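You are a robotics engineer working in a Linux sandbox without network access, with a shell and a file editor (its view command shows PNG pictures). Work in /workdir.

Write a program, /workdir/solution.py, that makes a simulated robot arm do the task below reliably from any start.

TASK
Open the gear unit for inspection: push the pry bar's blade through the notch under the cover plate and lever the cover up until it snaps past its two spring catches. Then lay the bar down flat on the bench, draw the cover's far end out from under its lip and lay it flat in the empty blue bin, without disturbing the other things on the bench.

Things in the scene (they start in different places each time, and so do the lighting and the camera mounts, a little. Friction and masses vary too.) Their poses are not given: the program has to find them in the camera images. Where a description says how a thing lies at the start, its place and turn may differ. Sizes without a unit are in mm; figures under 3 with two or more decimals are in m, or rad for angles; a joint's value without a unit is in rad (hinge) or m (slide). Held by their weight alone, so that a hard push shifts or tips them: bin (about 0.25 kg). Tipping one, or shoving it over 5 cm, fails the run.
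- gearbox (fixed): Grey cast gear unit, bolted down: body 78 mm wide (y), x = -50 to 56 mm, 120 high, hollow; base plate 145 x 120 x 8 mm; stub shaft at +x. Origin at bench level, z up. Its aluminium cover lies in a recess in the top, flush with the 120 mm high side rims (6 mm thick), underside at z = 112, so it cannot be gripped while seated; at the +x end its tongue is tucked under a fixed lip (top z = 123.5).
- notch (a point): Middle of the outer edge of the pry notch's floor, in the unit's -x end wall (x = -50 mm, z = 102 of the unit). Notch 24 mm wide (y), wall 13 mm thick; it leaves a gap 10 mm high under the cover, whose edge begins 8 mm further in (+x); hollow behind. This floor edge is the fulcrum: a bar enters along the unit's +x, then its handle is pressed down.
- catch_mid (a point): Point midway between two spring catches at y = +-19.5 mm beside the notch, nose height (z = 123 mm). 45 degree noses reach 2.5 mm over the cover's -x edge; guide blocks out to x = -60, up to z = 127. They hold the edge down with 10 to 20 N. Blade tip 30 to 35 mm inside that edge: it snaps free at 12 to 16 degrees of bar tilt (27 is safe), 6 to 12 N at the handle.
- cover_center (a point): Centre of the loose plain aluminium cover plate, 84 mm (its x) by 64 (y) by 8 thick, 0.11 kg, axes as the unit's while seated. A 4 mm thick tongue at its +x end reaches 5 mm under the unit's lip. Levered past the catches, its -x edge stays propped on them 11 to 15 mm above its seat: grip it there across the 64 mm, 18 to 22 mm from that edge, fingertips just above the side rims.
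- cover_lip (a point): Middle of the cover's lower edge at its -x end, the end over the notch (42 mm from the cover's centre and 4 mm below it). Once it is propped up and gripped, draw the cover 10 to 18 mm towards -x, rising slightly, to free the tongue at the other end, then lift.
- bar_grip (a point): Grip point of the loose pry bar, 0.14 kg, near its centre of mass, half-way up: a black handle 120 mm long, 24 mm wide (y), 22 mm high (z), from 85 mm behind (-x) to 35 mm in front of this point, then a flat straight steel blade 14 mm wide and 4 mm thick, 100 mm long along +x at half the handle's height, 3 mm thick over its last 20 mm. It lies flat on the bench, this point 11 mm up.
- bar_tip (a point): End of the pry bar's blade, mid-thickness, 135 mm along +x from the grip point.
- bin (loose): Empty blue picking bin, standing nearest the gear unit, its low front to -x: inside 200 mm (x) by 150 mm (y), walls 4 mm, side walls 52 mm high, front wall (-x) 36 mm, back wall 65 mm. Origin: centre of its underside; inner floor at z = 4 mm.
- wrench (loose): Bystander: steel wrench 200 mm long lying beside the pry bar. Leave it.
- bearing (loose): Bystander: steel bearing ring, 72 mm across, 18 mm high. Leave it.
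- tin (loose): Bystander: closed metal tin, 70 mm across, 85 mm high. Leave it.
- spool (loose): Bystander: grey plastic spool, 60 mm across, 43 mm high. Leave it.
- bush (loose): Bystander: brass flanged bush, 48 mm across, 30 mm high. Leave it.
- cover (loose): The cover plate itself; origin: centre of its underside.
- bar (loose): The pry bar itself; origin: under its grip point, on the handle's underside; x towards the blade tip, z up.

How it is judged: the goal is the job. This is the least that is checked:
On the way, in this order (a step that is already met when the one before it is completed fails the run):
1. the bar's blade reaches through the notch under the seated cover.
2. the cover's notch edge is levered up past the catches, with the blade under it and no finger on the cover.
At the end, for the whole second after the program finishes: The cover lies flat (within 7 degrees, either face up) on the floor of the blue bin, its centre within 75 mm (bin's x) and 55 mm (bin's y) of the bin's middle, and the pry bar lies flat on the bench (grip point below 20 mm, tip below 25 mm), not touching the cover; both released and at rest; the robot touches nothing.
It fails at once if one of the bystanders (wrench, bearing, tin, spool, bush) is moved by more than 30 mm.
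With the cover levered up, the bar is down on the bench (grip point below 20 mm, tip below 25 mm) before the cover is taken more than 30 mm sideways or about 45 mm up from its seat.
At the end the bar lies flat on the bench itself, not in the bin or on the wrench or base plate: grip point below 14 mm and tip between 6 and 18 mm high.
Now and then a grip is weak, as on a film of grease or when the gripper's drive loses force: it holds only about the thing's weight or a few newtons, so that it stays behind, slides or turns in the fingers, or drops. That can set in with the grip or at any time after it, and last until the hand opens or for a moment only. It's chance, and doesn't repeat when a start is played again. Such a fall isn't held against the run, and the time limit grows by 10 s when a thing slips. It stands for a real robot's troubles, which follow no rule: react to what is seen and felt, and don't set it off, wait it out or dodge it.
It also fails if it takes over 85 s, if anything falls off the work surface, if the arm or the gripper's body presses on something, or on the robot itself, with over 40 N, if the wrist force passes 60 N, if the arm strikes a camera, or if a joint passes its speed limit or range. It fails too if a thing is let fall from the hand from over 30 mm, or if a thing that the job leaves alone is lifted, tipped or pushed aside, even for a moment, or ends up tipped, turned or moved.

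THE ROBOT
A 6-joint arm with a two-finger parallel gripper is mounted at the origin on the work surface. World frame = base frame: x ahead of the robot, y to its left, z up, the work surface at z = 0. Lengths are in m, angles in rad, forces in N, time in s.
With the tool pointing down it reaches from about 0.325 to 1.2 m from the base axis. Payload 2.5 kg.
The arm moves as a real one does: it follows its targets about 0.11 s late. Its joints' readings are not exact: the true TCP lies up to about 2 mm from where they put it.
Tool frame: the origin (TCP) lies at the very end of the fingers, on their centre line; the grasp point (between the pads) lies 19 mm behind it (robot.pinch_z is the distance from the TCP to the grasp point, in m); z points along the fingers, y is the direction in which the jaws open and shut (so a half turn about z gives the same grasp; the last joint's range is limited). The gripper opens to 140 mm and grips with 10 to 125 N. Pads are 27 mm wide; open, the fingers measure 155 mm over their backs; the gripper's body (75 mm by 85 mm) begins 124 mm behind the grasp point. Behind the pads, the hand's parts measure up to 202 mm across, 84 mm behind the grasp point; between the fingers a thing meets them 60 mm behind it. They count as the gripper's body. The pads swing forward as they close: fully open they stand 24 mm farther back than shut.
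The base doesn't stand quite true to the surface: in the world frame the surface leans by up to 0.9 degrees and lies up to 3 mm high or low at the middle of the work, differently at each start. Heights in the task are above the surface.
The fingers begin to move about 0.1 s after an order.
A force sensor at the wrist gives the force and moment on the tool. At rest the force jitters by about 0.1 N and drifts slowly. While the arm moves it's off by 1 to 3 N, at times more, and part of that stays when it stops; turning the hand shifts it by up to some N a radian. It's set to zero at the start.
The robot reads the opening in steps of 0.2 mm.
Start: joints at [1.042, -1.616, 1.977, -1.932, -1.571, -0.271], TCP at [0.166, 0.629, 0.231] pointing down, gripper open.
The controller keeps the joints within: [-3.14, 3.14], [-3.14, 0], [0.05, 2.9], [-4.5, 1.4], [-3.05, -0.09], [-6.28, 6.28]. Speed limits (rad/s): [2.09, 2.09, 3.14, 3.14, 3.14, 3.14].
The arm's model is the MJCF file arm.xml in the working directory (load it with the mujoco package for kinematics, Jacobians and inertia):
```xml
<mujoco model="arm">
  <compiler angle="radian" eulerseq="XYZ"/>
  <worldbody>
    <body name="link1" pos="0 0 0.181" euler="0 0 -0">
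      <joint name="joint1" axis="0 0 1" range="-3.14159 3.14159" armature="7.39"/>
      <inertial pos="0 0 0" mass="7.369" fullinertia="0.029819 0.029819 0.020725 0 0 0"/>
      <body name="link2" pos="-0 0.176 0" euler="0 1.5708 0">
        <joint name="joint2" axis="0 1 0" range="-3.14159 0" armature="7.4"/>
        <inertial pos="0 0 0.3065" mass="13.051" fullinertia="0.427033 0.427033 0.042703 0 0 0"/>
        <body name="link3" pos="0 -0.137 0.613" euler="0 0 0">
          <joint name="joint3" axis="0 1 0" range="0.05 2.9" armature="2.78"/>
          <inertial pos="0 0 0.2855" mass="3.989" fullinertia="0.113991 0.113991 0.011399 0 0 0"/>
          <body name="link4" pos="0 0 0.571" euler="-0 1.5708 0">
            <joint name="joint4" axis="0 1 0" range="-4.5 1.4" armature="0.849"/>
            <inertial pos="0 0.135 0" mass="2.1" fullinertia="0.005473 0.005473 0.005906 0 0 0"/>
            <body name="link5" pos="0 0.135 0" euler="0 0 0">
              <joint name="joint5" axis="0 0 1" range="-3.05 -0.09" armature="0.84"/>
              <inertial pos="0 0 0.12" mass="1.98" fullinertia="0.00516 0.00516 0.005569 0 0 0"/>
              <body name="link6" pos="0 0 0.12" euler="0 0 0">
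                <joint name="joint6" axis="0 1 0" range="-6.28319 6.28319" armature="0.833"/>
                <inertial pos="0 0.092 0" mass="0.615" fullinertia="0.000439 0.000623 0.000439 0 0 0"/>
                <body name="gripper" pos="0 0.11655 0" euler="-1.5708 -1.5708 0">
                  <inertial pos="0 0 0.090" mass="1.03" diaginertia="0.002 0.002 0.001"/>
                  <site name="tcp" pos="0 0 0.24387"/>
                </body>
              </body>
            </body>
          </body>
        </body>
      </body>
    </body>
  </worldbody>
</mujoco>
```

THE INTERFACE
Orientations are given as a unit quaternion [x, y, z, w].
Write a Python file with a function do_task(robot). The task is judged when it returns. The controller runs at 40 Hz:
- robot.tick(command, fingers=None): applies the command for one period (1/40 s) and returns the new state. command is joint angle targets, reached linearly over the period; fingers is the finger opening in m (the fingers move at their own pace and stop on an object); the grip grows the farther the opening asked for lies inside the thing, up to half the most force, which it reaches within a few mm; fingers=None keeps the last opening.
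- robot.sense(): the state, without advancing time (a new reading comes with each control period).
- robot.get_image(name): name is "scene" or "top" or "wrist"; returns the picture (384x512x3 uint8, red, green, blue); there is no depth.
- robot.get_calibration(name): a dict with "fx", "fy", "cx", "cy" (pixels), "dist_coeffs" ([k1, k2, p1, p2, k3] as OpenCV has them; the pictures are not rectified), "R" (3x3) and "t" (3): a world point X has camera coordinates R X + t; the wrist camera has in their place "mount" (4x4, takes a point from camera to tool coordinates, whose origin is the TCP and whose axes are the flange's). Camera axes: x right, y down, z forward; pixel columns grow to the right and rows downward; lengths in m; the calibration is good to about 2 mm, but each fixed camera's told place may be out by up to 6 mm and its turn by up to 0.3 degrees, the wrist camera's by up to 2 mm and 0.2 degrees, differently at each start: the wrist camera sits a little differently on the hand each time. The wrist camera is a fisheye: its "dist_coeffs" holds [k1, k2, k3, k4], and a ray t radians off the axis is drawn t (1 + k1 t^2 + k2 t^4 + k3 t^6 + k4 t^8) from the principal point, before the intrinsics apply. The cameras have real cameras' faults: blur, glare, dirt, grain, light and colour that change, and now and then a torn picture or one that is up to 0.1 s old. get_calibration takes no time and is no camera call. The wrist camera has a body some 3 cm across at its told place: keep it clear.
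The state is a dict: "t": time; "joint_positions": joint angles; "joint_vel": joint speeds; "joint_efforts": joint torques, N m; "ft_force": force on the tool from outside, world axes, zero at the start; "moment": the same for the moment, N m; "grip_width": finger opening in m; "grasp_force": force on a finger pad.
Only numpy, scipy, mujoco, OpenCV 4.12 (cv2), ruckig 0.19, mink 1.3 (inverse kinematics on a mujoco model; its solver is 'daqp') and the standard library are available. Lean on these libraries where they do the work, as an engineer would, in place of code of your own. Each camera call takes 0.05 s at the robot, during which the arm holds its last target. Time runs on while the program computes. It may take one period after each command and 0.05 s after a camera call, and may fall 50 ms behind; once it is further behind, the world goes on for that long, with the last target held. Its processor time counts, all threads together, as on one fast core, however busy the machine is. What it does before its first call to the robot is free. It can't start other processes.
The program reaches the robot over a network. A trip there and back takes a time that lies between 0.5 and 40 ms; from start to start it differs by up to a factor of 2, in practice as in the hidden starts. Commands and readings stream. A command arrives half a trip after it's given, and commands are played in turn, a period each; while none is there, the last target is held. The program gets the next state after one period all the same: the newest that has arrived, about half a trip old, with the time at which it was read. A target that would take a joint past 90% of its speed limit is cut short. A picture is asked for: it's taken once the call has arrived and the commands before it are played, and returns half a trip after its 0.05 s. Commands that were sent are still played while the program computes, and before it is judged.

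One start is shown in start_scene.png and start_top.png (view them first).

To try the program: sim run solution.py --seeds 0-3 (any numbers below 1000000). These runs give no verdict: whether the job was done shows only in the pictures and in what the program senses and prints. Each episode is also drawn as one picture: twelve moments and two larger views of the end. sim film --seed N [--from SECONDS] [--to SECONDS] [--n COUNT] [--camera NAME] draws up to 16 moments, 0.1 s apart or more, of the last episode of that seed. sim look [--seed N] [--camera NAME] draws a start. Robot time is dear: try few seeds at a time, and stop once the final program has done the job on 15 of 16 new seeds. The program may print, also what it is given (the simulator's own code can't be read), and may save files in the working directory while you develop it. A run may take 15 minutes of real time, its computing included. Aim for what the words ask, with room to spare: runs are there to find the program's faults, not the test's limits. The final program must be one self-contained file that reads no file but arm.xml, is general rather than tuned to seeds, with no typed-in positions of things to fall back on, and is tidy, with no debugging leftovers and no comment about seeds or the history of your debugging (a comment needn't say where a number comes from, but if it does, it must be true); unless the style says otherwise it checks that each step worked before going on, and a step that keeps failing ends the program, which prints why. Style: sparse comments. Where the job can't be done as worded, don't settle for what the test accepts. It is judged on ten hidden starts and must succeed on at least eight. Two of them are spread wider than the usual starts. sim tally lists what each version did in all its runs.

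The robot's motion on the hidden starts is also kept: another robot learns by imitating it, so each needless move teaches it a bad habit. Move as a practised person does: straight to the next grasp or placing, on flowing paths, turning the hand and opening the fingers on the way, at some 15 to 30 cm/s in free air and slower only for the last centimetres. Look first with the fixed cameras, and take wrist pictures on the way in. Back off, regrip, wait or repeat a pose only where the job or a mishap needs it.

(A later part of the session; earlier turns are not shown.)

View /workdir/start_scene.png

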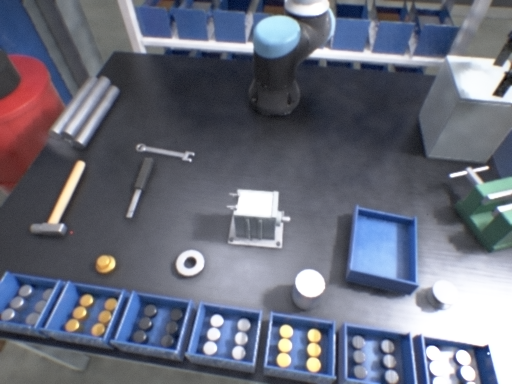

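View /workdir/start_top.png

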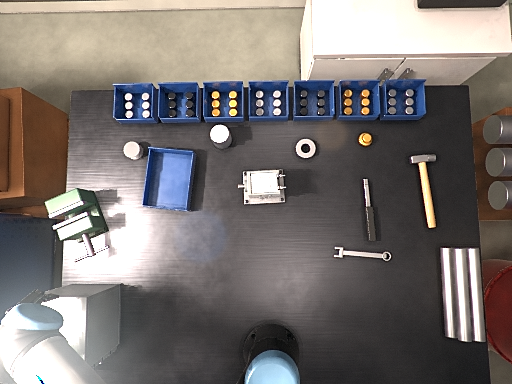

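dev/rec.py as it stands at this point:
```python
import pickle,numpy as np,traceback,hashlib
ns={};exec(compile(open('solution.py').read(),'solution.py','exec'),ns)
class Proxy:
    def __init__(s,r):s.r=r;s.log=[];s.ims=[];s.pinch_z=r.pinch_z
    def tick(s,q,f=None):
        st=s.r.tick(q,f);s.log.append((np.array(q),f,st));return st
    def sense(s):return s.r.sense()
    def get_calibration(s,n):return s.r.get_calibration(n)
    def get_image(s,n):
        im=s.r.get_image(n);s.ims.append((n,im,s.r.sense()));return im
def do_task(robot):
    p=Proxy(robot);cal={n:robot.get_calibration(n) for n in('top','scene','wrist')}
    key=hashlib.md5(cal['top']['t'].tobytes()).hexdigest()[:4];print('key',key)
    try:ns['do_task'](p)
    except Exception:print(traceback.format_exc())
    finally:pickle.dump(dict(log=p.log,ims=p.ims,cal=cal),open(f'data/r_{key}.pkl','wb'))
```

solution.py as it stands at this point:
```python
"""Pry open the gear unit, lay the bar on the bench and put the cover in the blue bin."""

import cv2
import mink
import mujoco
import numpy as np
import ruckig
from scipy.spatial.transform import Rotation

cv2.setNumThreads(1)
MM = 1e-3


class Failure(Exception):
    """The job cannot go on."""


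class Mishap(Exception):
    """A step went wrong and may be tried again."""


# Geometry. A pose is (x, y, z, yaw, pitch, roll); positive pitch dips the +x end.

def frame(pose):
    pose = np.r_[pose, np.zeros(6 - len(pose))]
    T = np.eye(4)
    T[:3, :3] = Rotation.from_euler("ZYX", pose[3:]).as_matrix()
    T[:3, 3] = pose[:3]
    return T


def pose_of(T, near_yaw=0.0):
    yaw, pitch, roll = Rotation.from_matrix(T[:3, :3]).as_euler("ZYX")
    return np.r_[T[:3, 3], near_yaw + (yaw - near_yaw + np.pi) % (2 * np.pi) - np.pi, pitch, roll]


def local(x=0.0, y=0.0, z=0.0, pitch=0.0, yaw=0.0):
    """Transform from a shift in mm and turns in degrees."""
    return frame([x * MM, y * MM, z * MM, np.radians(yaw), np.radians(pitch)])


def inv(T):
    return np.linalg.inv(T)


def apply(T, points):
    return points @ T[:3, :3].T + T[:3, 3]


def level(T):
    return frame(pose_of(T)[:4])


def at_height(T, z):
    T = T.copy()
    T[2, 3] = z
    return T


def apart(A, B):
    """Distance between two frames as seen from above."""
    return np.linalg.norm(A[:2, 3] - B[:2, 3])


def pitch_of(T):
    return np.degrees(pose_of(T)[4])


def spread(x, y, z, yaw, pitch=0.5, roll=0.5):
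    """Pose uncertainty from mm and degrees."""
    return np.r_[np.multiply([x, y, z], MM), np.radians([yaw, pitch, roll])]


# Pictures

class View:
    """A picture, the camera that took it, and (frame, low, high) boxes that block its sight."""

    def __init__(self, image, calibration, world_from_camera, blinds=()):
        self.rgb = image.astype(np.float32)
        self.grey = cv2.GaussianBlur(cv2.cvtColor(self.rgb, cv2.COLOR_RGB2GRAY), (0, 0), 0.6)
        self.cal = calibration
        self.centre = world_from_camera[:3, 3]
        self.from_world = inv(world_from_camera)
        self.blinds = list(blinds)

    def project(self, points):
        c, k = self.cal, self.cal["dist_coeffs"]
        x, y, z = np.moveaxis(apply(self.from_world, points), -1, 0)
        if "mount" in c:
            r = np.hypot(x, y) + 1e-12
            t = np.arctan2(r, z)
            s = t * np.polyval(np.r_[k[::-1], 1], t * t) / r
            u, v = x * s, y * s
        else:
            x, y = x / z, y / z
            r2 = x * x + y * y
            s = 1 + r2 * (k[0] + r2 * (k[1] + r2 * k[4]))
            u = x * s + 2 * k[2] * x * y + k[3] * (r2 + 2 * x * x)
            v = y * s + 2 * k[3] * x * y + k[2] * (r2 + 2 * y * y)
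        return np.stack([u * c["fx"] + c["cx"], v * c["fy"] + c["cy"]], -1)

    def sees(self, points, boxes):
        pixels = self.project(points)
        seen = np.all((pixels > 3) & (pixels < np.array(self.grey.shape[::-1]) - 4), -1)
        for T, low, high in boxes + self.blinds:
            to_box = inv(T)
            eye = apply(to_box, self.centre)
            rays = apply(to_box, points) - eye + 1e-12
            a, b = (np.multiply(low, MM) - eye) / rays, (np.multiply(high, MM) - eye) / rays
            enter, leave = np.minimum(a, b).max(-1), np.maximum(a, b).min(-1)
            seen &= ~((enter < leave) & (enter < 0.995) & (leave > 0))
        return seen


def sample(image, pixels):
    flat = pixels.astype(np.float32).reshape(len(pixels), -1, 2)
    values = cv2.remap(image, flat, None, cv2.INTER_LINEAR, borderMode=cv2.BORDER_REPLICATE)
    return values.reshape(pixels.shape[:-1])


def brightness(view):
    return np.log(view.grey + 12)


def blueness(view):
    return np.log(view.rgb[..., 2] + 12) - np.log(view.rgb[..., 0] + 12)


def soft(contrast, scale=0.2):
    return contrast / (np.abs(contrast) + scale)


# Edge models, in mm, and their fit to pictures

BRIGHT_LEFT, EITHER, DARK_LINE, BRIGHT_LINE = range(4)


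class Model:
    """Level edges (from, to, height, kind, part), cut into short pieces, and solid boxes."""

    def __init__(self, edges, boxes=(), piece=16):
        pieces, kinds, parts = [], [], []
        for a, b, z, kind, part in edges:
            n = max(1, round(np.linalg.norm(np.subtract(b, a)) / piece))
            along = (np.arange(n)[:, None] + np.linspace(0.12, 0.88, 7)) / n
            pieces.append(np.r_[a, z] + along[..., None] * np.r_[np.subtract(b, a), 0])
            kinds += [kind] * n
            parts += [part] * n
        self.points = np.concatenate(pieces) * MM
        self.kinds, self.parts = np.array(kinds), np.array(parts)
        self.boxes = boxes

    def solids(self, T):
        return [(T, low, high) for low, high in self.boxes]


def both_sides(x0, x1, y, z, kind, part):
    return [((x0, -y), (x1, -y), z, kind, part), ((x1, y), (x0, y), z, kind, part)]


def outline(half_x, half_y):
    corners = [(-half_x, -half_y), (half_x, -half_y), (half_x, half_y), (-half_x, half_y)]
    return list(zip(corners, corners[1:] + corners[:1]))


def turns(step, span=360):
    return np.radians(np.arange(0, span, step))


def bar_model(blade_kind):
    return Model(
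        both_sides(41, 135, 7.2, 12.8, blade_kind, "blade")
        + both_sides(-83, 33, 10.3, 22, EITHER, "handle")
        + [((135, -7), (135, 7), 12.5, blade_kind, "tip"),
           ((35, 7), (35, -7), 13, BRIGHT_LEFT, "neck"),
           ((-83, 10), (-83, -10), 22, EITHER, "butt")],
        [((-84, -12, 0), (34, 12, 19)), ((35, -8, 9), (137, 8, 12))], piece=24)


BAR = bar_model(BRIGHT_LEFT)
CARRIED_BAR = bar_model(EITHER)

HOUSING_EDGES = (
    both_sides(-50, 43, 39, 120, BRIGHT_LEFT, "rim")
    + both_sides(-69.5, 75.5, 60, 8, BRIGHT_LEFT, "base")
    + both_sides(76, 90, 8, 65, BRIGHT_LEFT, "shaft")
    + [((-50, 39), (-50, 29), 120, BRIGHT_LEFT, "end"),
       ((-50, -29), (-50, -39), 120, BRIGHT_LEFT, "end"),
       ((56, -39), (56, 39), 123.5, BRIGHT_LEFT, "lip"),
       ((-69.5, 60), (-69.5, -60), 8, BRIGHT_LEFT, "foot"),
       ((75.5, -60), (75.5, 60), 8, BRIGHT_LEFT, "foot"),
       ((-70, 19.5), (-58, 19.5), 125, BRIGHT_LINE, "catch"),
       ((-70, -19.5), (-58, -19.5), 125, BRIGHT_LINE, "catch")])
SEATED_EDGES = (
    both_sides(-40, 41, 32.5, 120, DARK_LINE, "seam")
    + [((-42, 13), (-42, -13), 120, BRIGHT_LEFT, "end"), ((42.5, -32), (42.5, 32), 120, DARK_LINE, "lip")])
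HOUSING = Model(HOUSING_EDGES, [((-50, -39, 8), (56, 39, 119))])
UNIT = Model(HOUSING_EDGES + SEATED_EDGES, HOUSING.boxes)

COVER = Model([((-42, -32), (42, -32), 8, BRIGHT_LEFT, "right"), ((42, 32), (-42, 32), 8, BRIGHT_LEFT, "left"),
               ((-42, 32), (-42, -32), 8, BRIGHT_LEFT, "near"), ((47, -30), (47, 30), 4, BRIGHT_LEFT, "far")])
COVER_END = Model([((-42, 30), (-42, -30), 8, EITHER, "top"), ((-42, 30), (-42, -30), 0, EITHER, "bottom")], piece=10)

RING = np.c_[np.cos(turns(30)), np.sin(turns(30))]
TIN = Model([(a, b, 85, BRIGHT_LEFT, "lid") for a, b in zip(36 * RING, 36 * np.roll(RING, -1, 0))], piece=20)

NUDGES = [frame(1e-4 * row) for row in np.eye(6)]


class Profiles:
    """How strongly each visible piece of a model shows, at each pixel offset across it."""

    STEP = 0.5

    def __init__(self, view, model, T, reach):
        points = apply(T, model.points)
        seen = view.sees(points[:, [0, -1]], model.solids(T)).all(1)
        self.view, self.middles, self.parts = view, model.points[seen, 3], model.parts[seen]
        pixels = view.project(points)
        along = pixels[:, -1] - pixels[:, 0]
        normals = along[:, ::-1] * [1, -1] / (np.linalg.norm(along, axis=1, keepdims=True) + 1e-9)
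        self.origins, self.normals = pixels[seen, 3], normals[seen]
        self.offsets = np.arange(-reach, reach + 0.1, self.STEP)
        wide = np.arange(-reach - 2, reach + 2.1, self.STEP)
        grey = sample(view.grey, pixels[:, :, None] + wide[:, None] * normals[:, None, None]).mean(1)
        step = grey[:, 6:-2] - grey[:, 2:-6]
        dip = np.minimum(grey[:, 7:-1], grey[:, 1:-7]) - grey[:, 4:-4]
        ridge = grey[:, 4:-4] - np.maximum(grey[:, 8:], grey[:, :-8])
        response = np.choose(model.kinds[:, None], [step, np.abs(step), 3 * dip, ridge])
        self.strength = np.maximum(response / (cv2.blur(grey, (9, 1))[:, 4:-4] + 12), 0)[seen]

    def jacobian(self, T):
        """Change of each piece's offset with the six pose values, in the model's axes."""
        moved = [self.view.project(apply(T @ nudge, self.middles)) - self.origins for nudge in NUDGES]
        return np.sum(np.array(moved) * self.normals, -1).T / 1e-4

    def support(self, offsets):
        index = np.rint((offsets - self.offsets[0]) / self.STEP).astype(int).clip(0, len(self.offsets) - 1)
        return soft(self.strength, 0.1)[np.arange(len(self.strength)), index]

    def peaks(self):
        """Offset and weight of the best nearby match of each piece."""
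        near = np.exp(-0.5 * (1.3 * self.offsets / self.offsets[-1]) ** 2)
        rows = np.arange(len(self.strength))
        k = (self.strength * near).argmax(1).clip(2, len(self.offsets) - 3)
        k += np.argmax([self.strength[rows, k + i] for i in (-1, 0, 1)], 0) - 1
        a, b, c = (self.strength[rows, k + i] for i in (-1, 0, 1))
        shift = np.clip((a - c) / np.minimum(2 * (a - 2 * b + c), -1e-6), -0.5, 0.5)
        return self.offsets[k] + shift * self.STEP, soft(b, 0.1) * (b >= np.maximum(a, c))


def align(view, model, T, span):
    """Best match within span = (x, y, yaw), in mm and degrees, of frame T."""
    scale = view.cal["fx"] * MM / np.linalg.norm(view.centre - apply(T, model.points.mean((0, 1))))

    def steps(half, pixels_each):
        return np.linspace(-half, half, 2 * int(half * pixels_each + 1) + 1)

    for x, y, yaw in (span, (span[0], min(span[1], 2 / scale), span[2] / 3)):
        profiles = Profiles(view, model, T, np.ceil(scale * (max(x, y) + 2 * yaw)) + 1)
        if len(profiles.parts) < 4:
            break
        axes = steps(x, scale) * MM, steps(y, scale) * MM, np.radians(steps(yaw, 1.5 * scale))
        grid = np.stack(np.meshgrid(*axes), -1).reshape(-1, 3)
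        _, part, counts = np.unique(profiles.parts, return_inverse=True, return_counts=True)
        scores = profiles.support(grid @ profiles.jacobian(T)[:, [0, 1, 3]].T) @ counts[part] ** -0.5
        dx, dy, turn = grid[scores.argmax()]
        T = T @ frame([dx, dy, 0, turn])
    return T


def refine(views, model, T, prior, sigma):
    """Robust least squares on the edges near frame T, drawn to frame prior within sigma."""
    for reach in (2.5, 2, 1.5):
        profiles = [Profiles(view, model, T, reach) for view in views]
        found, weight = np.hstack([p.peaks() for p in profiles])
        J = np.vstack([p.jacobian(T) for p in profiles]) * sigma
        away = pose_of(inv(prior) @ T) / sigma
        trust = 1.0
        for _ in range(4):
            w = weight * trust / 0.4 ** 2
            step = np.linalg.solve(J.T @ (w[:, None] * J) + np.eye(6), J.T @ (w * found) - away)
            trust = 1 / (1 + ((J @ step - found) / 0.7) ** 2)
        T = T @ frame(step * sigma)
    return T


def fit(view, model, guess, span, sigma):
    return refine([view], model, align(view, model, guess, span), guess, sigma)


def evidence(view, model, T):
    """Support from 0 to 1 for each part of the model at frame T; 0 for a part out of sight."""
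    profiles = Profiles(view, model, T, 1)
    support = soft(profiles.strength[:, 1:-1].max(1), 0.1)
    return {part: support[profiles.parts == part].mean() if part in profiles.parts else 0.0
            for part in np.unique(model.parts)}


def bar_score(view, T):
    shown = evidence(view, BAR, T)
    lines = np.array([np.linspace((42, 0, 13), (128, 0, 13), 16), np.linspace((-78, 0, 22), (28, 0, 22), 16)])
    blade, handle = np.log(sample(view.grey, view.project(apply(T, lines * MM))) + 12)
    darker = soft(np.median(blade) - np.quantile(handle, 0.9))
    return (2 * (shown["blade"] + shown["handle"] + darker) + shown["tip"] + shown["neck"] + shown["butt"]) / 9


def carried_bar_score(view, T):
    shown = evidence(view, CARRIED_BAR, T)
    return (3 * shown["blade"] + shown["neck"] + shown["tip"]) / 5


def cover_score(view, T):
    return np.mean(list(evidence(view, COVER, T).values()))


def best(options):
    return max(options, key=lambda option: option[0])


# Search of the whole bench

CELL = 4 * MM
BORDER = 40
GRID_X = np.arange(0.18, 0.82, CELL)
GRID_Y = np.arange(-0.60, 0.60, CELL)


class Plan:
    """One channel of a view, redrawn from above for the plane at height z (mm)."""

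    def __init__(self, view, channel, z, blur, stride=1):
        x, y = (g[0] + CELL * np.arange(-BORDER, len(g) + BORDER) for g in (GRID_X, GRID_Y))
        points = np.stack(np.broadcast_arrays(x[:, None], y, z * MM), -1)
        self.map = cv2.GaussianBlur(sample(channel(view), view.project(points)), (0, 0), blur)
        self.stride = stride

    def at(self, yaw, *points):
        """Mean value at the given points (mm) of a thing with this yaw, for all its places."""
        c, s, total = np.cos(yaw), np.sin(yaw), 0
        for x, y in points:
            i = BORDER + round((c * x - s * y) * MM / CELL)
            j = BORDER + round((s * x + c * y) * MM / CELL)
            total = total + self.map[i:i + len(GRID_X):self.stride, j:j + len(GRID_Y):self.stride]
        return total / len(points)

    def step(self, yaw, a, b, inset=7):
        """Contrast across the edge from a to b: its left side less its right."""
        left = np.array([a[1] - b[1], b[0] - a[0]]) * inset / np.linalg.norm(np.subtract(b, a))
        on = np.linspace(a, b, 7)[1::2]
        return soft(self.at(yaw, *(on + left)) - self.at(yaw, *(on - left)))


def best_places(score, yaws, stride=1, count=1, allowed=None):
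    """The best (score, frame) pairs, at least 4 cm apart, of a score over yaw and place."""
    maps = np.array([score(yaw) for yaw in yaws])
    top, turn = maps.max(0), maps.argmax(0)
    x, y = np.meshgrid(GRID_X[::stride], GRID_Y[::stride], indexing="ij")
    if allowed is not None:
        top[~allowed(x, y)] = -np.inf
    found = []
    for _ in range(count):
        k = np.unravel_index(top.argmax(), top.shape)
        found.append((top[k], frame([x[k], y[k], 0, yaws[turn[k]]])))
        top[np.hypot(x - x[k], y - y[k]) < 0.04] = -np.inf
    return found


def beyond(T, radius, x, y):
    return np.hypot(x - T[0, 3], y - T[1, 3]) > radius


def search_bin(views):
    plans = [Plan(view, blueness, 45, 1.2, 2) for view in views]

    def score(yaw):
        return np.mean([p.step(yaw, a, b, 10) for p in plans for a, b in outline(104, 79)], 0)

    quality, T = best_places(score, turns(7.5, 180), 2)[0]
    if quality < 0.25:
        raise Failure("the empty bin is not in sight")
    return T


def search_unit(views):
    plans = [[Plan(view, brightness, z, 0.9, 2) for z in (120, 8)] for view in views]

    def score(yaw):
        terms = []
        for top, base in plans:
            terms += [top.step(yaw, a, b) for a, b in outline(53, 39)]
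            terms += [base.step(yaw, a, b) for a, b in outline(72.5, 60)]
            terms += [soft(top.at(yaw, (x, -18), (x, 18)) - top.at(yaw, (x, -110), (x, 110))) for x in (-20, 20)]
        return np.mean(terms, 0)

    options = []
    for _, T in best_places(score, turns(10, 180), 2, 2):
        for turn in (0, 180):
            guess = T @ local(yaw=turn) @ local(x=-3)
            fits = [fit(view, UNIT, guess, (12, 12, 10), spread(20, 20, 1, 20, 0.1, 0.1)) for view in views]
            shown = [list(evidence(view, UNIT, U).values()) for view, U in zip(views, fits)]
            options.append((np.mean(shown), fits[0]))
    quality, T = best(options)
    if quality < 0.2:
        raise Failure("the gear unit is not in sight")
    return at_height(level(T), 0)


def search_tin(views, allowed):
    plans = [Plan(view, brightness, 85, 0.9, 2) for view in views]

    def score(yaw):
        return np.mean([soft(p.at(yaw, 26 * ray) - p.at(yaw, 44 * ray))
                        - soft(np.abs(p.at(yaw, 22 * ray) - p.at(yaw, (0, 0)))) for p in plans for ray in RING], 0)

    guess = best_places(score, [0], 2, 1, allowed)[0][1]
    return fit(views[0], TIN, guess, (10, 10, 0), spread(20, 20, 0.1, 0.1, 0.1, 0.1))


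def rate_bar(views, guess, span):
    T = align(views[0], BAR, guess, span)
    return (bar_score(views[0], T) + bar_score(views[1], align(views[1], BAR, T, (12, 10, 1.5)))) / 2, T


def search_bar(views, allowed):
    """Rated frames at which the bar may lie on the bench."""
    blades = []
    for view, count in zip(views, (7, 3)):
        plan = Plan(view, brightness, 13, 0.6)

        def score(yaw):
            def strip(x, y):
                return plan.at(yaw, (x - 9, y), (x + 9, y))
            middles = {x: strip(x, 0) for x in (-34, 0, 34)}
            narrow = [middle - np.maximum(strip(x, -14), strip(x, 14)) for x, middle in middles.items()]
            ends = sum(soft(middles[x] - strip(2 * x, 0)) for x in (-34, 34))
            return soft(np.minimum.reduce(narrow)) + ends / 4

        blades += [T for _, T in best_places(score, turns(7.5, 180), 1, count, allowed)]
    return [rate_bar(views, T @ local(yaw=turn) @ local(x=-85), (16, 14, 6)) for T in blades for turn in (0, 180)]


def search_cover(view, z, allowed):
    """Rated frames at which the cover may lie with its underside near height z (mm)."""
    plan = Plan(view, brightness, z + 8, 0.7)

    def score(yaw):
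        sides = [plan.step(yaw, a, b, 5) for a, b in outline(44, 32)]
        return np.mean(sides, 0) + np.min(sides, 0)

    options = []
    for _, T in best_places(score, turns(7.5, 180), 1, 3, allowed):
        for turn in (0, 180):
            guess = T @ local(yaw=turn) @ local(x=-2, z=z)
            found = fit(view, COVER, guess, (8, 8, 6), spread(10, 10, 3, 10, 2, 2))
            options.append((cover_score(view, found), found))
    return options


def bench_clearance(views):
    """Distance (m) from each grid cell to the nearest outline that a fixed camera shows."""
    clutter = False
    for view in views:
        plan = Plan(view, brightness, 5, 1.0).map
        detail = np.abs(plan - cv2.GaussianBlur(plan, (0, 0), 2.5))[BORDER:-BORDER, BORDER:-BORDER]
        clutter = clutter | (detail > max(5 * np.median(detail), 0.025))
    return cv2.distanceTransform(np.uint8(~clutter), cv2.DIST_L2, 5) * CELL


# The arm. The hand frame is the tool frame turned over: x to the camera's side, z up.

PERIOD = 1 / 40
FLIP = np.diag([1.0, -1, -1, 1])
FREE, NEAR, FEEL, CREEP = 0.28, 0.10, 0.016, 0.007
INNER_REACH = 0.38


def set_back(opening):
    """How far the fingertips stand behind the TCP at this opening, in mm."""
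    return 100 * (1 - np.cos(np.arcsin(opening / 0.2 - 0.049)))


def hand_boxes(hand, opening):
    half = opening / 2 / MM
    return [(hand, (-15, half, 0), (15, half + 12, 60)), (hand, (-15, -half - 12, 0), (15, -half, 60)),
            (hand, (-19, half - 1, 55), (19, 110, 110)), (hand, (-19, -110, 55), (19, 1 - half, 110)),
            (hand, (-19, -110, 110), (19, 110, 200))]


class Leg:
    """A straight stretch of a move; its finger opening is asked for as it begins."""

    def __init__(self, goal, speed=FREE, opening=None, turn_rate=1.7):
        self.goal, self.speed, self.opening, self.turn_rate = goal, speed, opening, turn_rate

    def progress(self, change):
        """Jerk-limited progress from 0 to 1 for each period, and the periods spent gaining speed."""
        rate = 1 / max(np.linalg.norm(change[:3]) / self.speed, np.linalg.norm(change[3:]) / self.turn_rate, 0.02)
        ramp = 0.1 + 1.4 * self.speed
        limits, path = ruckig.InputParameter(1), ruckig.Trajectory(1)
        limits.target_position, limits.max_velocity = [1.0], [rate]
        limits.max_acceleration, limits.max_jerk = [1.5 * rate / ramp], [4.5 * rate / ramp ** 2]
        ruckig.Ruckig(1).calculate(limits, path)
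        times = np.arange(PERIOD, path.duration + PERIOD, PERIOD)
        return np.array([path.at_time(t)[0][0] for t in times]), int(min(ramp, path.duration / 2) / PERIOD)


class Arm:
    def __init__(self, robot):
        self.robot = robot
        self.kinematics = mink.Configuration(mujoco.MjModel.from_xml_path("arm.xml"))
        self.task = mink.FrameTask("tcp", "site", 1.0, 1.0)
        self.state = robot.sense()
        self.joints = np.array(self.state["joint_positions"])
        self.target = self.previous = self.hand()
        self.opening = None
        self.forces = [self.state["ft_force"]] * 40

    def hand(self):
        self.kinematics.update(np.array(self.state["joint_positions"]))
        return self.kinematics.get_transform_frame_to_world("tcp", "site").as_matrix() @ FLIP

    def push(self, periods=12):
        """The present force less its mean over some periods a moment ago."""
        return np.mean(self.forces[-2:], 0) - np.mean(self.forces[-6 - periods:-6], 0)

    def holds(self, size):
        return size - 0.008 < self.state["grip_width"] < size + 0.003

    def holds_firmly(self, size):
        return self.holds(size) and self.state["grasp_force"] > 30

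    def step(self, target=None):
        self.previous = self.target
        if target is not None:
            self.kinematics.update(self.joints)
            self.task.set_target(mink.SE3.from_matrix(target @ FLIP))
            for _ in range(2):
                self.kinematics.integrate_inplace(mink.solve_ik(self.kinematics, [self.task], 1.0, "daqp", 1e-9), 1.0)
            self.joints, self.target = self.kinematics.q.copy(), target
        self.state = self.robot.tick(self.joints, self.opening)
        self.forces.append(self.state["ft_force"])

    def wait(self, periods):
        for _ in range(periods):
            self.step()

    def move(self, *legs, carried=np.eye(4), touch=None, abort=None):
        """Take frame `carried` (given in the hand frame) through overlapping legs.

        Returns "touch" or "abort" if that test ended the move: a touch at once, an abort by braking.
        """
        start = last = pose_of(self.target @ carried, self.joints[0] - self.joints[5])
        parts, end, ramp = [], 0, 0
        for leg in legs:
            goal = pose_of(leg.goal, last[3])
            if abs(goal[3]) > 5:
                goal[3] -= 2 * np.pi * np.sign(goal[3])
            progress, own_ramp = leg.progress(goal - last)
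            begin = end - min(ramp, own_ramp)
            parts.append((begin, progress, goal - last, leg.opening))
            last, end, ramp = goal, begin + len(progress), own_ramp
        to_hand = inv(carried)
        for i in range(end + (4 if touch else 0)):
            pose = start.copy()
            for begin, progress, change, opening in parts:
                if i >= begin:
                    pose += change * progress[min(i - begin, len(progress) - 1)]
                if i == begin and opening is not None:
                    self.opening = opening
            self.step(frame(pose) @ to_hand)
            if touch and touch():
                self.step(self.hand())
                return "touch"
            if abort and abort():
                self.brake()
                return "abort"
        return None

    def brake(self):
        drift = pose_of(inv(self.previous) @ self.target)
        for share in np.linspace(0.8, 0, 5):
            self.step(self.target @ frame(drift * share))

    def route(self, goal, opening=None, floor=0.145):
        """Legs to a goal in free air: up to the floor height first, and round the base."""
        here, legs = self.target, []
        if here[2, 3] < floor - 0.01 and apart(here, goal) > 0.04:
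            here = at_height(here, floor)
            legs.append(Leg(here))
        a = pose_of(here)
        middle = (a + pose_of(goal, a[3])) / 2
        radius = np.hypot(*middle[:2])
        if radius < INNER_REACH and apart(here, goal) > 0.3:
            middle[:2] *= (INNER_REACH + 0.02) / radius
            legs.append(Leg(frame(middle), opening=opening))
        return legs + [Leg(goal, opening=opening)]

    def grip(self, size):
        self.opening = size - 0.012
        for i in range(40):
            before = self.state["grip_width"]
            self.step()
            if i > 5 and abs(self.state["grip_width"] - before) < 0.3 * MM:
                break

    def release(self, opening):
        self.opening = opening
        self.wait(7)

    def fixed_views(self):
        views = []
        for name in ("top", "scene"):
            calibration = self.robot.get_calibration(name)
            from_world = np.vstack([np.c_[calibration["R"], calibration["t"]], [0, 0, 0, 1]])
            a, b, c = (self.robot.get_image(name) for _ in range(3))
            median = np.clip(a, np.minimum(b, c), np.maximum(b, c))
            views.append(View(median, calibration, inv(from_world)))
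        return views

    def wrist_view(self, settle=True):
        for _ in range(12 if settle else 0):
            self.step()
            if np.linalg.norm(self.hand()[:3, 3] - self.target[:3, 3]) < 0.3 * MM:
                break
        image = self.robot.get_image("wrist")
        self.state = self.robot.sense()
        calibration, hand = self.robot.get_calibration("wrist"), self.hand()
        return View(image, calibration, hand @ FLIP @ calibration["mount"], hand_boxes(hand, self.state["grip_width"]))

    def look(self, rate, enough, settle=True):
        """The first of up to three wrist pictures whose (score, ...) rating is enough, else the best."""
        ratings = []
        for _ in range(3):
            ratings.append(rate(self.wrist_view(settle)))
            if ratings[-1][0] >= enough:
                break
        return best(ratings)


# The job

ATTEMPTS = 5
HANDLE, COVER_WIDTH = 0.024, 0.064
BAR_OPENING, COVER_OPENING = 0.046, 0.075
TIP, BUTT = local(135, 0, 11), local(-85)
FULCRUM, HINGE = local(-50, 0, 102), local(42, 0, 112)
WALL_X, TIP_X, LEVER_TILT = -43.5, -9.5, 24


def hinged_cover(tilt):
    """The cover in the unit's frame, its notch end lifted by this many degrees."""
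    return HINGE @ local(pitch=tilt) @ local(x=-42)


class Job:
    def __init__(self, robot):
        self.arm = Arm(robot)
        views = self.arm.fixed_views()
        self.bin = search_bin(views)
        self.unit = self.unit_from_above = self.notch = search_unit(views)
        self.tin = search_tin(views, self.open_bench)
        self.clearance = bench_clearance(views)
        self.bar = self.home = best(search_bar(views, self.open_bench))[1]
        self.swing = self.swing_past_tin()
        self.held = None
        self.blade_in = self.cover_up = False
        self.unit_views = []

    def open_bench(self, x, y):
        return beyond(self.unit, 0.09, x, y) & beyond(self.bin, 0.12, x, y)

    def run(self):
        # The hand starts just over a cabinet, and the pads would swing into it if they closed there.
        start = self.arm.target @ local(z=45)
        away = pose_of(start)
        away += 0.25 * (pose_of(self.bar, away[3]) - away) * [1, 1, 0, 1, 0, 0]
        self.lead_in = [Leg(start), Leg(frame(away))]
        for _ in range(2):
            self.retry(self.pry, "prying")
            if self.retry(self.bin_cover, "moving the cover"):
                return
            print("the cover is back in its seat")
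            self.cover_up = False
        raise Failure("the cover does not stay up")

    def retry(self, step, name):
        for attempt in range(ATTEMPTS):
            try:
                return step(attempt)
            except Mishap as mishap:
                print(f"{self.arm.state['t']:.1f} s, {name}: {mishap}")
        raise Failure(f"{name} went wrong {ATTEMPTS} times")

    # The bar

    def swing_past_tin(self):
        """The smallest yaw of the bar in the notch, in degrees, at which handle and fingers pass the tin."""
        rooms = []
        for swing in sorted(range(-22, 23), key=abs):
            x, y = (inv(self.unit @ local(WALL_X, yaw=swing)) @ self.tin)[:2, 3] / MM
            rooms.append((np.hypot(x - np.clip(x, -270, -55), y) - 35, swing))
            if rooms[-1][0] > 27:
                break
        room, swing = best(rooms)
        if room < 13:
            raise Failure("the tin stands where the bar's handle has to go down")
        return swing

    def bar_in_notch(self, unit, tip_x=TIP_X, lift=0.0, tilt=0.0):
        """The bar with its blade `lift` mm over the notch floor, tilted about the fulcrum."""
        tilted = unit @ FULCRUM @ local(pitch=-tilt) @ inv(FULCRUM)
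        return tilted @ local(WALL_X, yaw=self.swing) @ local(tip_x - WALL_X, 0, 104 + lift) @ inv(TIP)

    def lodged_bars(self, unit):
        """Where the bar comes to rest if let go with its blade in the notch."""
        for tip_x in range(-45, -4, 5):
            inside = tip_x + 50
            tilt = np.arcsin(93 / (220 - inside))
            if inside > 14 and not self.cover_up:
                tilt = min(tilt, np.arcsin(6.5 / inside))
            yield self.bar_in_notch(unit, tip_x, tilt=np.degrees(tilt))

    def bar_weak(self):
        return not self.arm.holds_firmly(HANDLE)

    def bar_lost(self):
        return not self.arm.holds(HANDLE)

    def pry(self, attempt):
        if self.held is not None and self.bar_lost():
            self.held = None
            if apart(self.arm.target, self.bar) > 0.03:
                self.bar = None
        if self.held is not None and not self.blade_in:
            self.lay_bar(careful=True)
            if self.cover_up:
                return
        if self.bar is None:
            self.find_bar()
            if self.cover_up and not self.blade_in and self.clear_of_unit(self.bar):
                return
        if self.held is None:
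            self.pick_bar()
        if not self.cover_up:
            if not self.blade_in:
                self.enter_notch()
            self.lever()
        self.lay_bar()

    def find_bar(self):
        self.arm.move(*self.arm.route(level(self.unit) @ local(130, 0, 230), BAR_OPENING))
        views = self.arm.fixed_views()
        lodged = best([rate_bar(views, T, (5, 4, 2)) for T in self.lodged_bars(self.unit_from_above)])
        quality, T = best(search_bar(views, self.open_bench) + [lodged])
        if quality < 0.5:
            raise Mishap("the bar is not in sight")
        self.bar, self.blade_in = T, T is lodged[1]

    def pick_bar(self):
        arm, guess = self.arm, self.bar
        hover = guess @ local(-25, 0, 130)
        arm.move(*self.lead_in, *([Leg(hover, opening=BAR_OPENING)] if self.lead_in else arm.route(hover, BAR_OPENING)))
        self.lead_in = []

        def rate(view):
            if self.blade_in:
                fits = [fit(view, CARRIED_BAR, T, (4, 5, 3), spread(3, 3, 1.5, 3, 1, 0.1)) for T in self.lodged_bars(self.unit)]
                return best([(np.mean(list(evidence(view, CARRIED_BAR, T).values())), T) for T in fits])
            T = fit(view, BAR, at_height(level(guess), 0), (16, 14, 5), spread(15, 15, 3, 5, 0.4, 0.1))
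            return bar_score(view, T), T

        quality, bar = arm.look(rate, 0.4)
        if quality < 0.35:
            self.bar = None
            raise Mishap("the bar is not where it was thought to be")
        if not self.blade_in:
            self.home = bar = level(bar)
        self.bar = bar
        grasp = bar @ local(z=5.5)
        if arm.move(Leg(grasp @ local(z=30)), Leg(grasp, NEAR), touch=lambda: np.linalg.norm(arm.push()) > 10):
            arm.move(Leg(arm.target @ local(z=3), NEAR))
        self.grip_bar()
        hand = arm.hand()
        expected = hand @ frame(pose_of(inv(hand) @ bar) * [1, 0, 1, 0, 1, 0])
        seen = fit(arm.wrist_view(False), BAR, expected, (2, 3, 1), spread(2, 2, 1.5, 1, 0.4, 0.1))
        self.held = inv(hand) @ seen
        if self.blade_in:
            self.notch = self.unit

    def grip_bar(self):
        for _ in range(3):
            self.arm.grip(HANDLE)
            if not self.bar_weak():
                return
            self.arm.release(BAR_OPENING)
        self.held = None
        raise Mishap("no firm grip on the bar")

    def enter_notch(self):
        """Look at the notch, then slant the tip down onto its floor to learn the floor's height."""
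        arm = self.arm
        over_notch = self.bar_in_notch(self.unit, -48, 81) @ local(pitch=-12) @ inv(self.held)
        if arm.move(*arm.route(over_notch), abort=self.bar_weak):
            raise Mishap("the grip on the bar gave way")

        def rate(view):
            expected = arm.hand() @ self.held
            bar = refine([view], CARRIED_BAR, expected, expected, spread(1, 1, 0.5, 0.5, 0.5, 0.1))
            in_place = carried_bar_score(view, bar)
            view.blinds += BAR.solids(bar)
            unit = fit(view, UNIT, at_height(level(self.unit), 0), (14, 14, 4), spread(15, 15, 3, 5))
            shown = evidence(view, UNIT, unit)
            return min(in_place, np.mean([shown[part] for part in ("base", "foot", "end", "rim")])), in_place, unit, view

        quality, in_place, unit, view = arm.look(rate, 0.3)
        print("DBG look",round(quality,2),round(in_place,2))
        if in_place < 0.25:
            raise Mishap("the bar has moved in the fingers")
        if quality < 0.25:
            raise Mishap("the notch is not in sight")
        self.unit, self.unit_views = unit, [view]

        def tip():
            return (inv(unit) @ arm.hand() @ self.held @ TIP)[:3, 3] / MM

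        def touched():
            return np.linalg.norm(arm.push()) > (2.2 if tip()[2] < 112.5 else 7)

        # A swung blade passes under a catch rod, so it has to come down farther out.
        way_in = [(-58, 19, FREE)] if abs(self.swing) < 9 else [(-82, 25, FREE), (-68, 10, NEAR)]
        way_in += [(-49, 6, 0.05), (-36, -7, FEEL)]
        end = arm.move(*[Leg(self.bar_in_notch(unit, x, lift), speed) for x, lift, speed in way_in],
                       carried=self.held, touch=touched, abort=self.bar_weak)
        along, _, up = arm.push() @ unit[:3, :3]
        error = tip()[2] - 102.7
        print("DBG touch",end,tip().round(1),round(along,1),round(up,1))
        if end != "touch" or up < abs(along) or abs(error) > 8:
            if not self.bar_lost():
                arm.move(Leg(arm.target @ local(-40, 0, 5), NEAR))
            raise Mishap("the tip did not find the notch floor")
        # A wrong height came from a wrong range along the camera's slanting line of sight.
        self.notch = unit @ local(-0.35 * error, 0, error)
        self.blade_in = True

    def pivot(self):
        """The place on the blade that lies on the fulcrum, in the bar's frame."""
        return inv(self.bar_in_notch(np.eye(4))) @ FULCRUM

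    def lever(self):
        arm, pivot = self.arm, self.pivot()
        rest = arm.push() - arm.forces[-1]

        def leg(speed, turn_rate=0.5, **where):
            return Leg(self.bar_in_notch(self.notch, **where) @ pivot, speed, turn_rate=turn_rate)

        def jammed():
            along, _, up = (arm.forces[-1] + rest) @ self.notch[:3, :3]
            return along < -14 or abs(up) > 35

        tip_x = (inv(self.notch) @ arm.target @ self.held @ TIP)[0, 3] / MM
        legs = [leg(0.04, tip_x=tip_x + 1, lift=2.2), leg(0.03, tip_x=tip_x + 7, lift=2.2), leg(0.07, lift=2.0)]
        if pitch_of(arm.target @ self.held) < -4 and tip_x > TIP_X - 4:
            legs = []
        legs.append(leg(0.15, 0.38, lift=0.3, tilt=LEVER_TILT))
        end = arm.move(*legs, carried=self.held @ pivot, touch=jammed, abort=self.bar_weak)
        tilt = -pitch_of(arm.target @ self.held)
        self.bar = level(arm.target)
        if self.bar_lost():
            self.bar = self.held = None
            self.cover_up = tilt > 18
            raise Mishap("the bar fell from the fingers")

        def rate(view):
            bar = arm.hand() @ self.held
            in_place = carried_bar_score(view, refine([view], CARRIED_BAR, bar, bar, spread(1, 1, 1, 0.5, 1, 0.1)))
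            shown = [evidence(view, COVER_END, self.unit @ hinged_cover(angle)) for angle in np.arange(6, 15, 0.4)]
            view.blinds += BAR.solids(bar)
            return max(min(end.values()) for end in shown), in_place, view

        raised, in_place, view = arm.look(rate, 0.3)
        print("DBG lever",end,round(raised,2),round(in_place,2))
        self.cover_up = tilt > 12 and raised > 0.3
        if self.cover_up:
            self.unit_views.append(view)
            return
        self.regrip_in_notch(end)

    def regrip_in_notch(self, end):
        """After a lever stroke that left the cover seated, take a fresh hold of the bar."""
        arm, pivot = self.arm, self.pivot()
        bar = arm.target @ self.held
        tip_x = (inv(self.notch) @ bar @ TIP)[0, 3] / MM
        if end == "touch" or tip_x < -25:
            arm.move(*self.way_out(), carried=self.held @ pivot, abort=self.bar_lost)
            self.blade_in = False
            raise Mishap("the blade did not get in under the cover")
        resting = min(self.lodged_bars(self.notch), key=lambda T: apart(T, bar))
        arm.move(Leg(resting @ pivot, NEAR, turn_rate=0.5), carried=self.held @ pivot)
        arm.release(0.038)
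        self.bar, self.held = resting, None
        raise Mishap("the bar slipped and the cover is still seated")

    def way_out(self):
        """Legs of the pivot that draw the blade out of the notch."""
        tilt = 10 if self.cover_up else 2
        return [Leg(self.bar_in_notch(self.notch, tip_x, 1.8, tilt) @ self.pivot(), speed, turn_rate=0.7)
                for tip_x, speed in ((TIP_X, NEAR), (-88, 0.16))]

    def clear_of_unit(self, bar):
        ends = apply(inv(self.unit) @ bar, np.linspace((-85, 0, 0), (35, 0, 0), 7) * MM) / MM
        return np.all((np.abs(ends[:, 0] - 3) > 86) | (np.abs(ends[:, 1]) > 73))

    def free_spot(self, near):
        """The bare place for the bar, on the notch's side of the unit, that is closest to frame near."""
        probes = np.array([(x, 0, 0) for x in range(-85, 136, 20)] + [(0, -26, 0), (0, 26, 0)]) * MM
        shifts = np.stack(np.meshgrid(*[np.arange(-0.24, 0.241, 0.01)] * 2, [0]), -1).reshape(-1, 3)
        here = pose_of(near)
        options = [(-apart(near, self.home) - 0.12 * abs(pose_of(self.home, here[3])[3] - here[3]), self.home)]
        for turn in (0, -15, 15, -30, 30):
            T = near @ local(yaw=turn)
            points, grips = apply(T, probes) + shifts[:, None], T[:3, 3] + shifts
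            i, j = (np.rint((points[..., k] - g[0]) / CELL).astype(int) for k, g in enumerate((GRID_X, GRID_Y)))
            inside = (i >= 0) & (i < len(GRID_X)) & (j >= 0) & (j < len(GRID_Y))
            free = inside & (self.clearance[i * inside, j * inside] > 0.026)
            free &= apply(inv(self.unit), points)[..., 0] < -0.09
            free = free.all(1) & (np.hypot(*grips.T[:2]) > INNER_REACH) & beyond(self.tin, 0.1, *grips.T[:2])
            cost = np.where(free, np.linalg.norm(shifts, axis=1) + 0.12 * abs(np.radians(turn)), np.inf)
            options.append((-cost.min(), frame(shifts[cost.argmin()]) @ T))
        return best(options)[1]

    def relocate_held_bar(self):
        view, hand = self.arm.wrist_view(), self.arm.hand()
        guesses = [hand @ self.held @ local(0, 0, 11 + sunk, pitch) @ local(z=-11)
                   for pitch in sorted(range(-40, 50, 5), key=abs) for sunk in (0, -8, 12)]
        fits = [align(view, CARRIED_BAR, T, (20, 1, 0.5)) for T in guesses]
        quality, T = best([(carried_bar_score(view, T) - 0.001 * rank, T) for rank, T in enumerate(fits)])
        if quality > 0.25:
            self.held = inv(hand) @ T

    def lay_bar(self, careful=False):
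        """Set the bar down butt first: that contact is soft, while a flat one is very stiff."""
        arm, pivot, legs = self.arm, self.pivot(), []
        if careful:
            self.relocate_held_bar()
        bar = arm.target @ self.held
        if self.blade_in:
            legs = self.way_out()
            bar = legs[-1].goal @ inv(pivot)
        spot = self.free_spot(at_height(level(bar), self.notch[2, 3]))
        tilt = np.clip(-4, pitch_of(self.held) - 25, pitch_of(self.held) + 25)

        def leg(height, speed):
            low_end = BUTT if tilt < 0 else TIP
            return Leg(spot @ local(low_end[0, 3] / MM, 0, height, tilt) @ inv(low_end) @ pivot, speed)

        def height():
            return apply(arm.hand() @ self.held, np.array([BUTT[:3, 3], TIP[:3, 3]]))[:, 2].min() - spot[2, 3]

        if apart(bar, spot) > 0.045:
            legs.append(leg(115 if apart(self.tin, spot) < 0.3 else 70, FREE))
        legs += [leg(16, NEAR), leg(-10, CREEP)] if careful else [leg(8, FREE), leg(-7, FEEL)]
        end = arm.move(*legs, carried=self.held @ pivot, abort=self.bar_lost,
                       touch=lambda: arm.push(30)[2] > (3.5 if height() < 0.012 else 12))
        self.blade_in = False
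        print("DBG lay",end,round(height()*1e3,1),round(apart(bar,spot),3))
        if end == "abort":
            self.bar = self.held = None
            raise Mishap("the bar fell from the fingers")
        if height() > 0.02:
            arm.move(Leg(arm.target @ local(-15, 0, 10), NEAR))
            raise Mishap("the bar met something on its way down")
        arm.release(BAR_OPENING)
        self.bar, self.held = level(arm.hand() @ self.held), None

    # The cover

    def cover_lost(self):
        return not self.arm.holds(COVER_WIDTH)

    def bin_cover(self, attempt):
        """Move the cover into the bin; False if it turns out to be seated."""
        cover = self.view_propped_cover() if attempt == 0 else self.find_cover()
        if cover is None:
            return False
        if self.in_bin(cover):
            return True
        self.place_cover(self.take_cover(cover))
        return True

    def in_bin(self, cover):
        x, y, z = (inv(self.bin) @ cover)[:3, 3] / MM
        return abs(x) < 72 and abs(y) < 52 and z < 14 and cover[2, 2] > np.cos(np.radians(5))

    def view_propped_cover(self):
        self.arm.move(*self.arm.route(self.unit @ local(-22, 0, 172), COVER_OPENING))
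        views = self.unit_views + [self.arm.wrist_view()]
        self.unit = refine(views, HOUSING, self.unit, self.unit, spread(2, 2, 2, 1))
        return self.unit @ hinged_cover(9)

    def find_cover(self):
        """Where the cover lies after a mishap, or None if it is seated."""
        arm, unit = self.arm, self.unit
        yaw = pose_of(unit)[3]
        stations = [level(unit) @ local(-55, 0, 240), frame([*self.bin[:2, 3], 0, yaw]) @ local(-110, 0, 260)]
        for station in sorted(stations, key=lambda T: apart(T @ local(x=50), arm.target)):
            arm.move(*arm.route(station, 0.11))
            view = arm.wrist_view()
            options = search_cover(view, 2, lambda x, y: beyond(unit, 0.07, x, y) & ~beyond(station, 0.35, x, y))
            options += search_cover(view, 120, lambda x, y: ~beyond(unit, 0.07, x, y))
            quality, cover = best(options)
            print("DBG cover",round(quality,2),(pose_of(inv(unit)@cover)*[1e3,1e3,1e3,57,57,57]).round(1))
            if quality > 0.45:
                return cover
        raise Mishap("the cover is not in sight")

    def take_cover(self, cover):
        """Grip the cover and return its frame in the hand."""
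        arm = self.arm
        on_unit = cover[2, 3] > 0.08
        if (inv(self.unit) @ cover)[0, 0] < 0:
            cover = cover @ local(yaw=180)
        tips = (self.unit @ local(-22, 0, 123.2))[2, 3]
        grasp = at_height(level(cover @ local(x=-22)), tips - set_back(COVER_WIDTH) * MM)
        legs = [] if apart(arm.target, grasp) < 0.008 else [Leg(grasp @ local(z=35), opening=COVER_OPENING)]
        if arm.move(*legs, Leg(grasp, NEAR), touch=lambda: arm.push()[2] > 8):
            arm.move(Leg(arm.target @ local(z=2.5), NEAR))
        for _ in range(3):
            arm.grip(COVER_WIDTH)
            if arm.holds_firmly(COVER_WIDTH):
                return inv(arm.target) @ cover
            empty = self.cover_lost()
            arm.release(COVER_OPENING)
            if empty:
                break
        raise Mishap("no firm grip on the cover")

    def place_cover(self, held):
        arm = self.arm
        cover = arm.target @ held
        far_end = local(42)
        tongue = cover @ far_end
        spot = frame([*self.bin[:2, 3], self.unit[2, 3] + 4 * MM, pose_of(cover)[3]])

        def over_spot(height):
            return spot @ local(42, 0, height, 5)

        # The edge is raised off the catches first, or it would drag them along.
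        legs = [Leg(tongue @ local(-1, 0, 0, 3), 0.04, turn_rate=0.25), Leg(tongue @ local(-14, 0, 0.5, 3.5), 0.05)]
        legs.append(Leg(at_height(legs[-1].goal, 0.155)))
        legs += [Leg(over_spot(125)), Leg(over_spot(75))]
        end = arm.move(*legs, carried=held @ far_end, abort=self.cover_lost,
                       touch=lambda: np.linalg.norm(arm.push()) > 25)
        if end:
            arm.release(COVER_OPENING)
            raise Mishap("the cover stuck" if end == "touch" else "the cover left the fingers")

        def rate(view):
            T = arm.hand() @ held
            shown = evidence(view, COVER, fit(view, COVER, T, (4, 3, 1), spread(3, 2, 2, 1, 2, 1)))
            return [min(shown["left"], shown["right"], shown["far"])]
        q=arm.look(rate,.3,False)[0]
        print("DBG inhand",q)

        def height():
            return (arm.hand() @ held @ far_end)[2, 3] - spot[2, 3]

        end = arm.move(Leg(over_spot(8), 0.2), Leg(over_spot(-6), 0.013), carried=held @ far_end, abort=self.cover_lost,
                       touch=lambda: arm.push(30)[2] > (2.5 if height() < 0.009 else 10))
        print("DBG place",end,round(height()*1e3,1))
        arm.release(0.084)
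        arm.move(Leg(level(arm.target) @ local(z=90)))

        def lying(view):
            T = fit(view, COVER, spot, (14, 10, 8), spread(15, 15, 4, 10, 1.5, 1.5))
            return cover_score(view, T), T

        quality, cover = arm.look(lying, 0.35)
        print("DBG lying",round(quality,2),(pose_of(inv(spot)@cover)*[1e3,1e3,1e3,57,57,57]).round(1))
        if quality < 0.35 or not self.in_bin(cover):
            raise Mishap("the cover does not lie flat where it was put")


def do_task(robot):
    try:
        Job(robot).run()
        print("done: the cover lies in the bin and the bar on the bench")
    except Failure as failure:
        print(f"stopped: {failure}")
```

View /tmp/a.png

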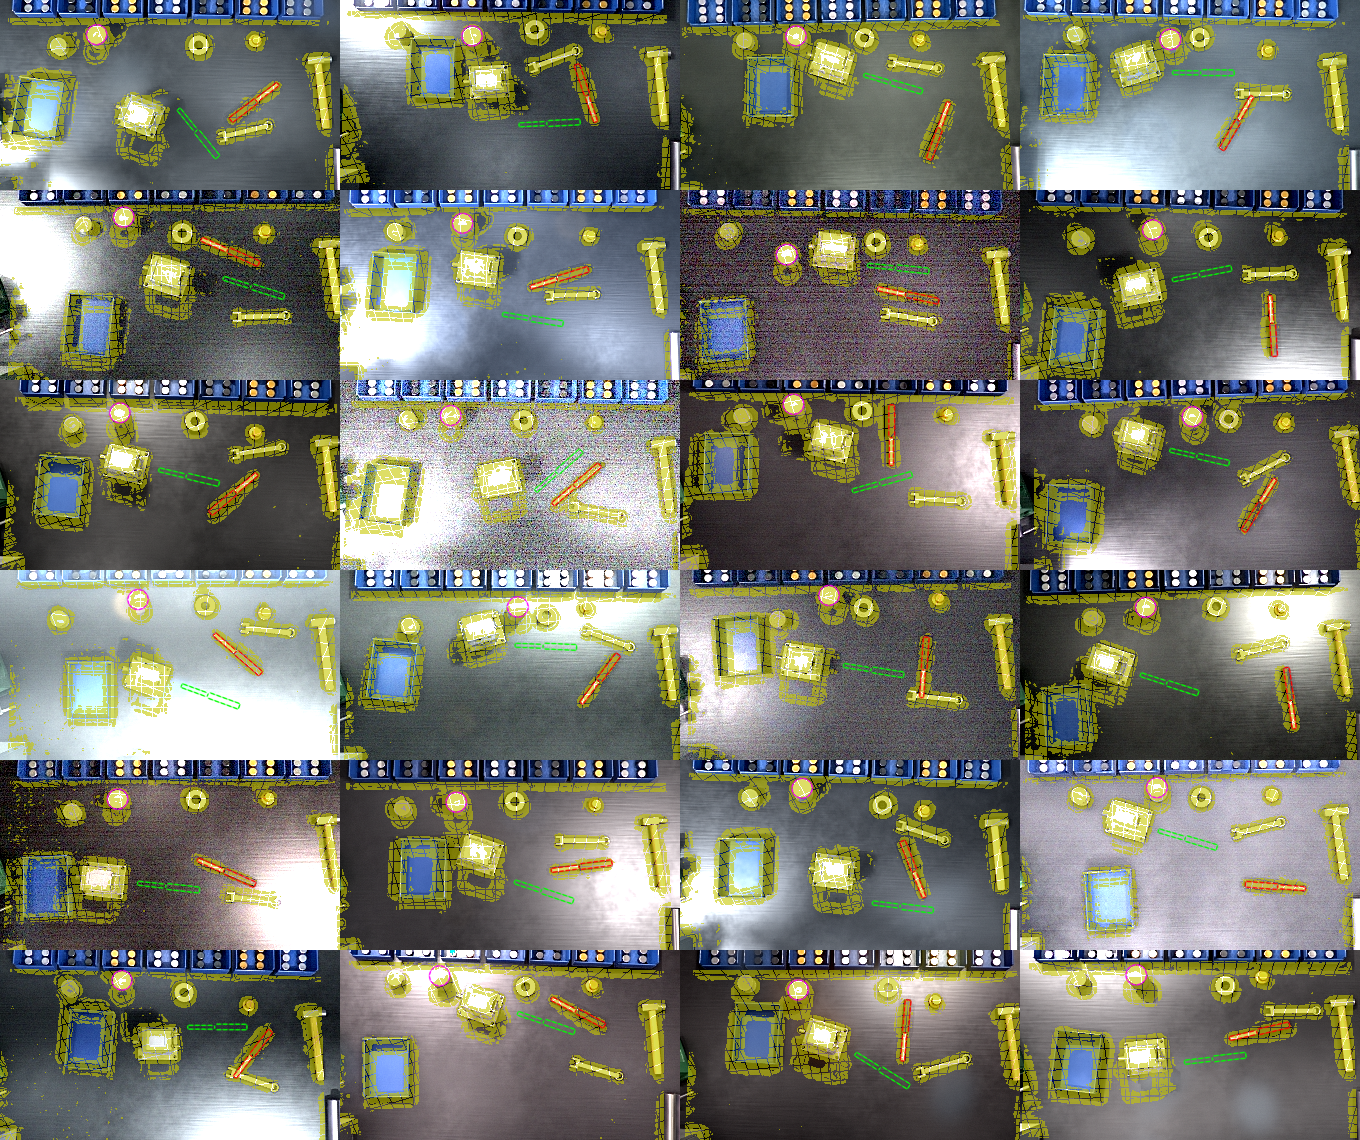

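```bash
cd /workdir; sed -i 's/j \* inside\] > 0.026/j * inside] > 0.02/' solution.py; sed -i '1a np.set_printoptions(suppress=True)' dev/rec.py; sim run dev/rec.py --seeds 0-3
```

```text
seed 0: stopped at 31.07 s: the force at the wrist passed 60 N (31.07 s, 0.56 s of it while the program computed)
  peaks (forces smoothed over 0.04 s; joint_speed as a share of its limit): {'wrist_N': 60.97, 'joint_speed': 0.56}
  printed:
    key 899e
    DBG look 0.47 0.47
    DBG touch touch [-46.2  -0.1 107.3] -0.7 2.6
    DBG lever None 0.65 0.49
    DBG lay touch -4.6 0.022
    DBG inhand 0.5541547
    DBG place touch 2.6
    DBG lying 0.66 [ 2.5 -1.1  8.9 -0.1 -0.6  0.6]
    25.2 s, moving the cover: the cover does not lie flat where it was put
    DBG cover 0.29 [451.9 255.1  -5.6  74.4   0.7  -0.4]
    DBG cover 0.59 [-14.6  -7.5 120.3  89.3  -0.1   0.1]
seed 1: ran (26.84 s, 0.33 s of it while the program computed)
  peaks (forces smoothed over 0.04 s; joint_speed as a share of its limit): {'wrist_N': 12.0, 'joint_speed': 0.46}
  printed:
    key 07cf
    DBG look 0.57 0.57
    DBG touch touch [-39.9  -1.3 100.8] -0.4 3.1
    DBG lever None 0.71 0.55
    DBG lay touch -3.0 0.042
    DBG inhand 0.7722395
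    DBG place touch -0.1
    DBG lying 0.86 [ 2.7  0.4  7.4 -0.   0.9 -1. ]
    done: the cover lies in the bin and the bar on the bench
seed 2: ran (26.22 s, 0.33 s of it while the program computed)
  peaks (forces smoothed over 0.04 s; joint_speed as a share of its limit): {'wrist_N': 10.7, 'joint_speed': 0.31}
  printed:
    key 03cc
    DBG look 0.51 0.51
    DBG touch touch [-45.8  -0.  106.8] -0.6 2.8
    DBG lever None 0.45 0.48
    DBG lay touch -2.4 0.094
    DBG inhand 0.80470544
    DBG place touch 2.1
    DBG lying 0.64 [ 0.5 -1.3  4.4 -0.2 -0.4  0.5]
    done: the cover lies in the bin and the bar on the bench
seed 3: ran (27.28 s, 0.38 s of it while the program computed)
  peaks (forces smoothed over 0.04 s; joint_speed as a share of its limit): {'wrist_N': 12.31, 'joint_speed': 0.6}
  printed:
    key 5707
    DBG look 0.65 0.65
    DBG touch touch [-44.2  -0.  105.3] -0.7 3.1
    DBG lever None 0.77 0.61
    DBG lay touch -6.6 0.151
    DBG inhand 0.8363838
    DBG place touch 0.9
    DBG lying 0.87 [ 3.1 -1.1  7.6  0.4  1.2 -1.2]
    done: the cover lies in the bin and the bar on the bench
seed 0 drawn, picture: /workdir/pics/film_37_0.png
seed 1 drawn, picture: /workdir/pics/film_37_1.png
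seed 2 drawn, picture: /workdir/pics/film_37_2.png
seed 3 drawn, picture: /workdir/pics/film_37_3.png
4 run
```

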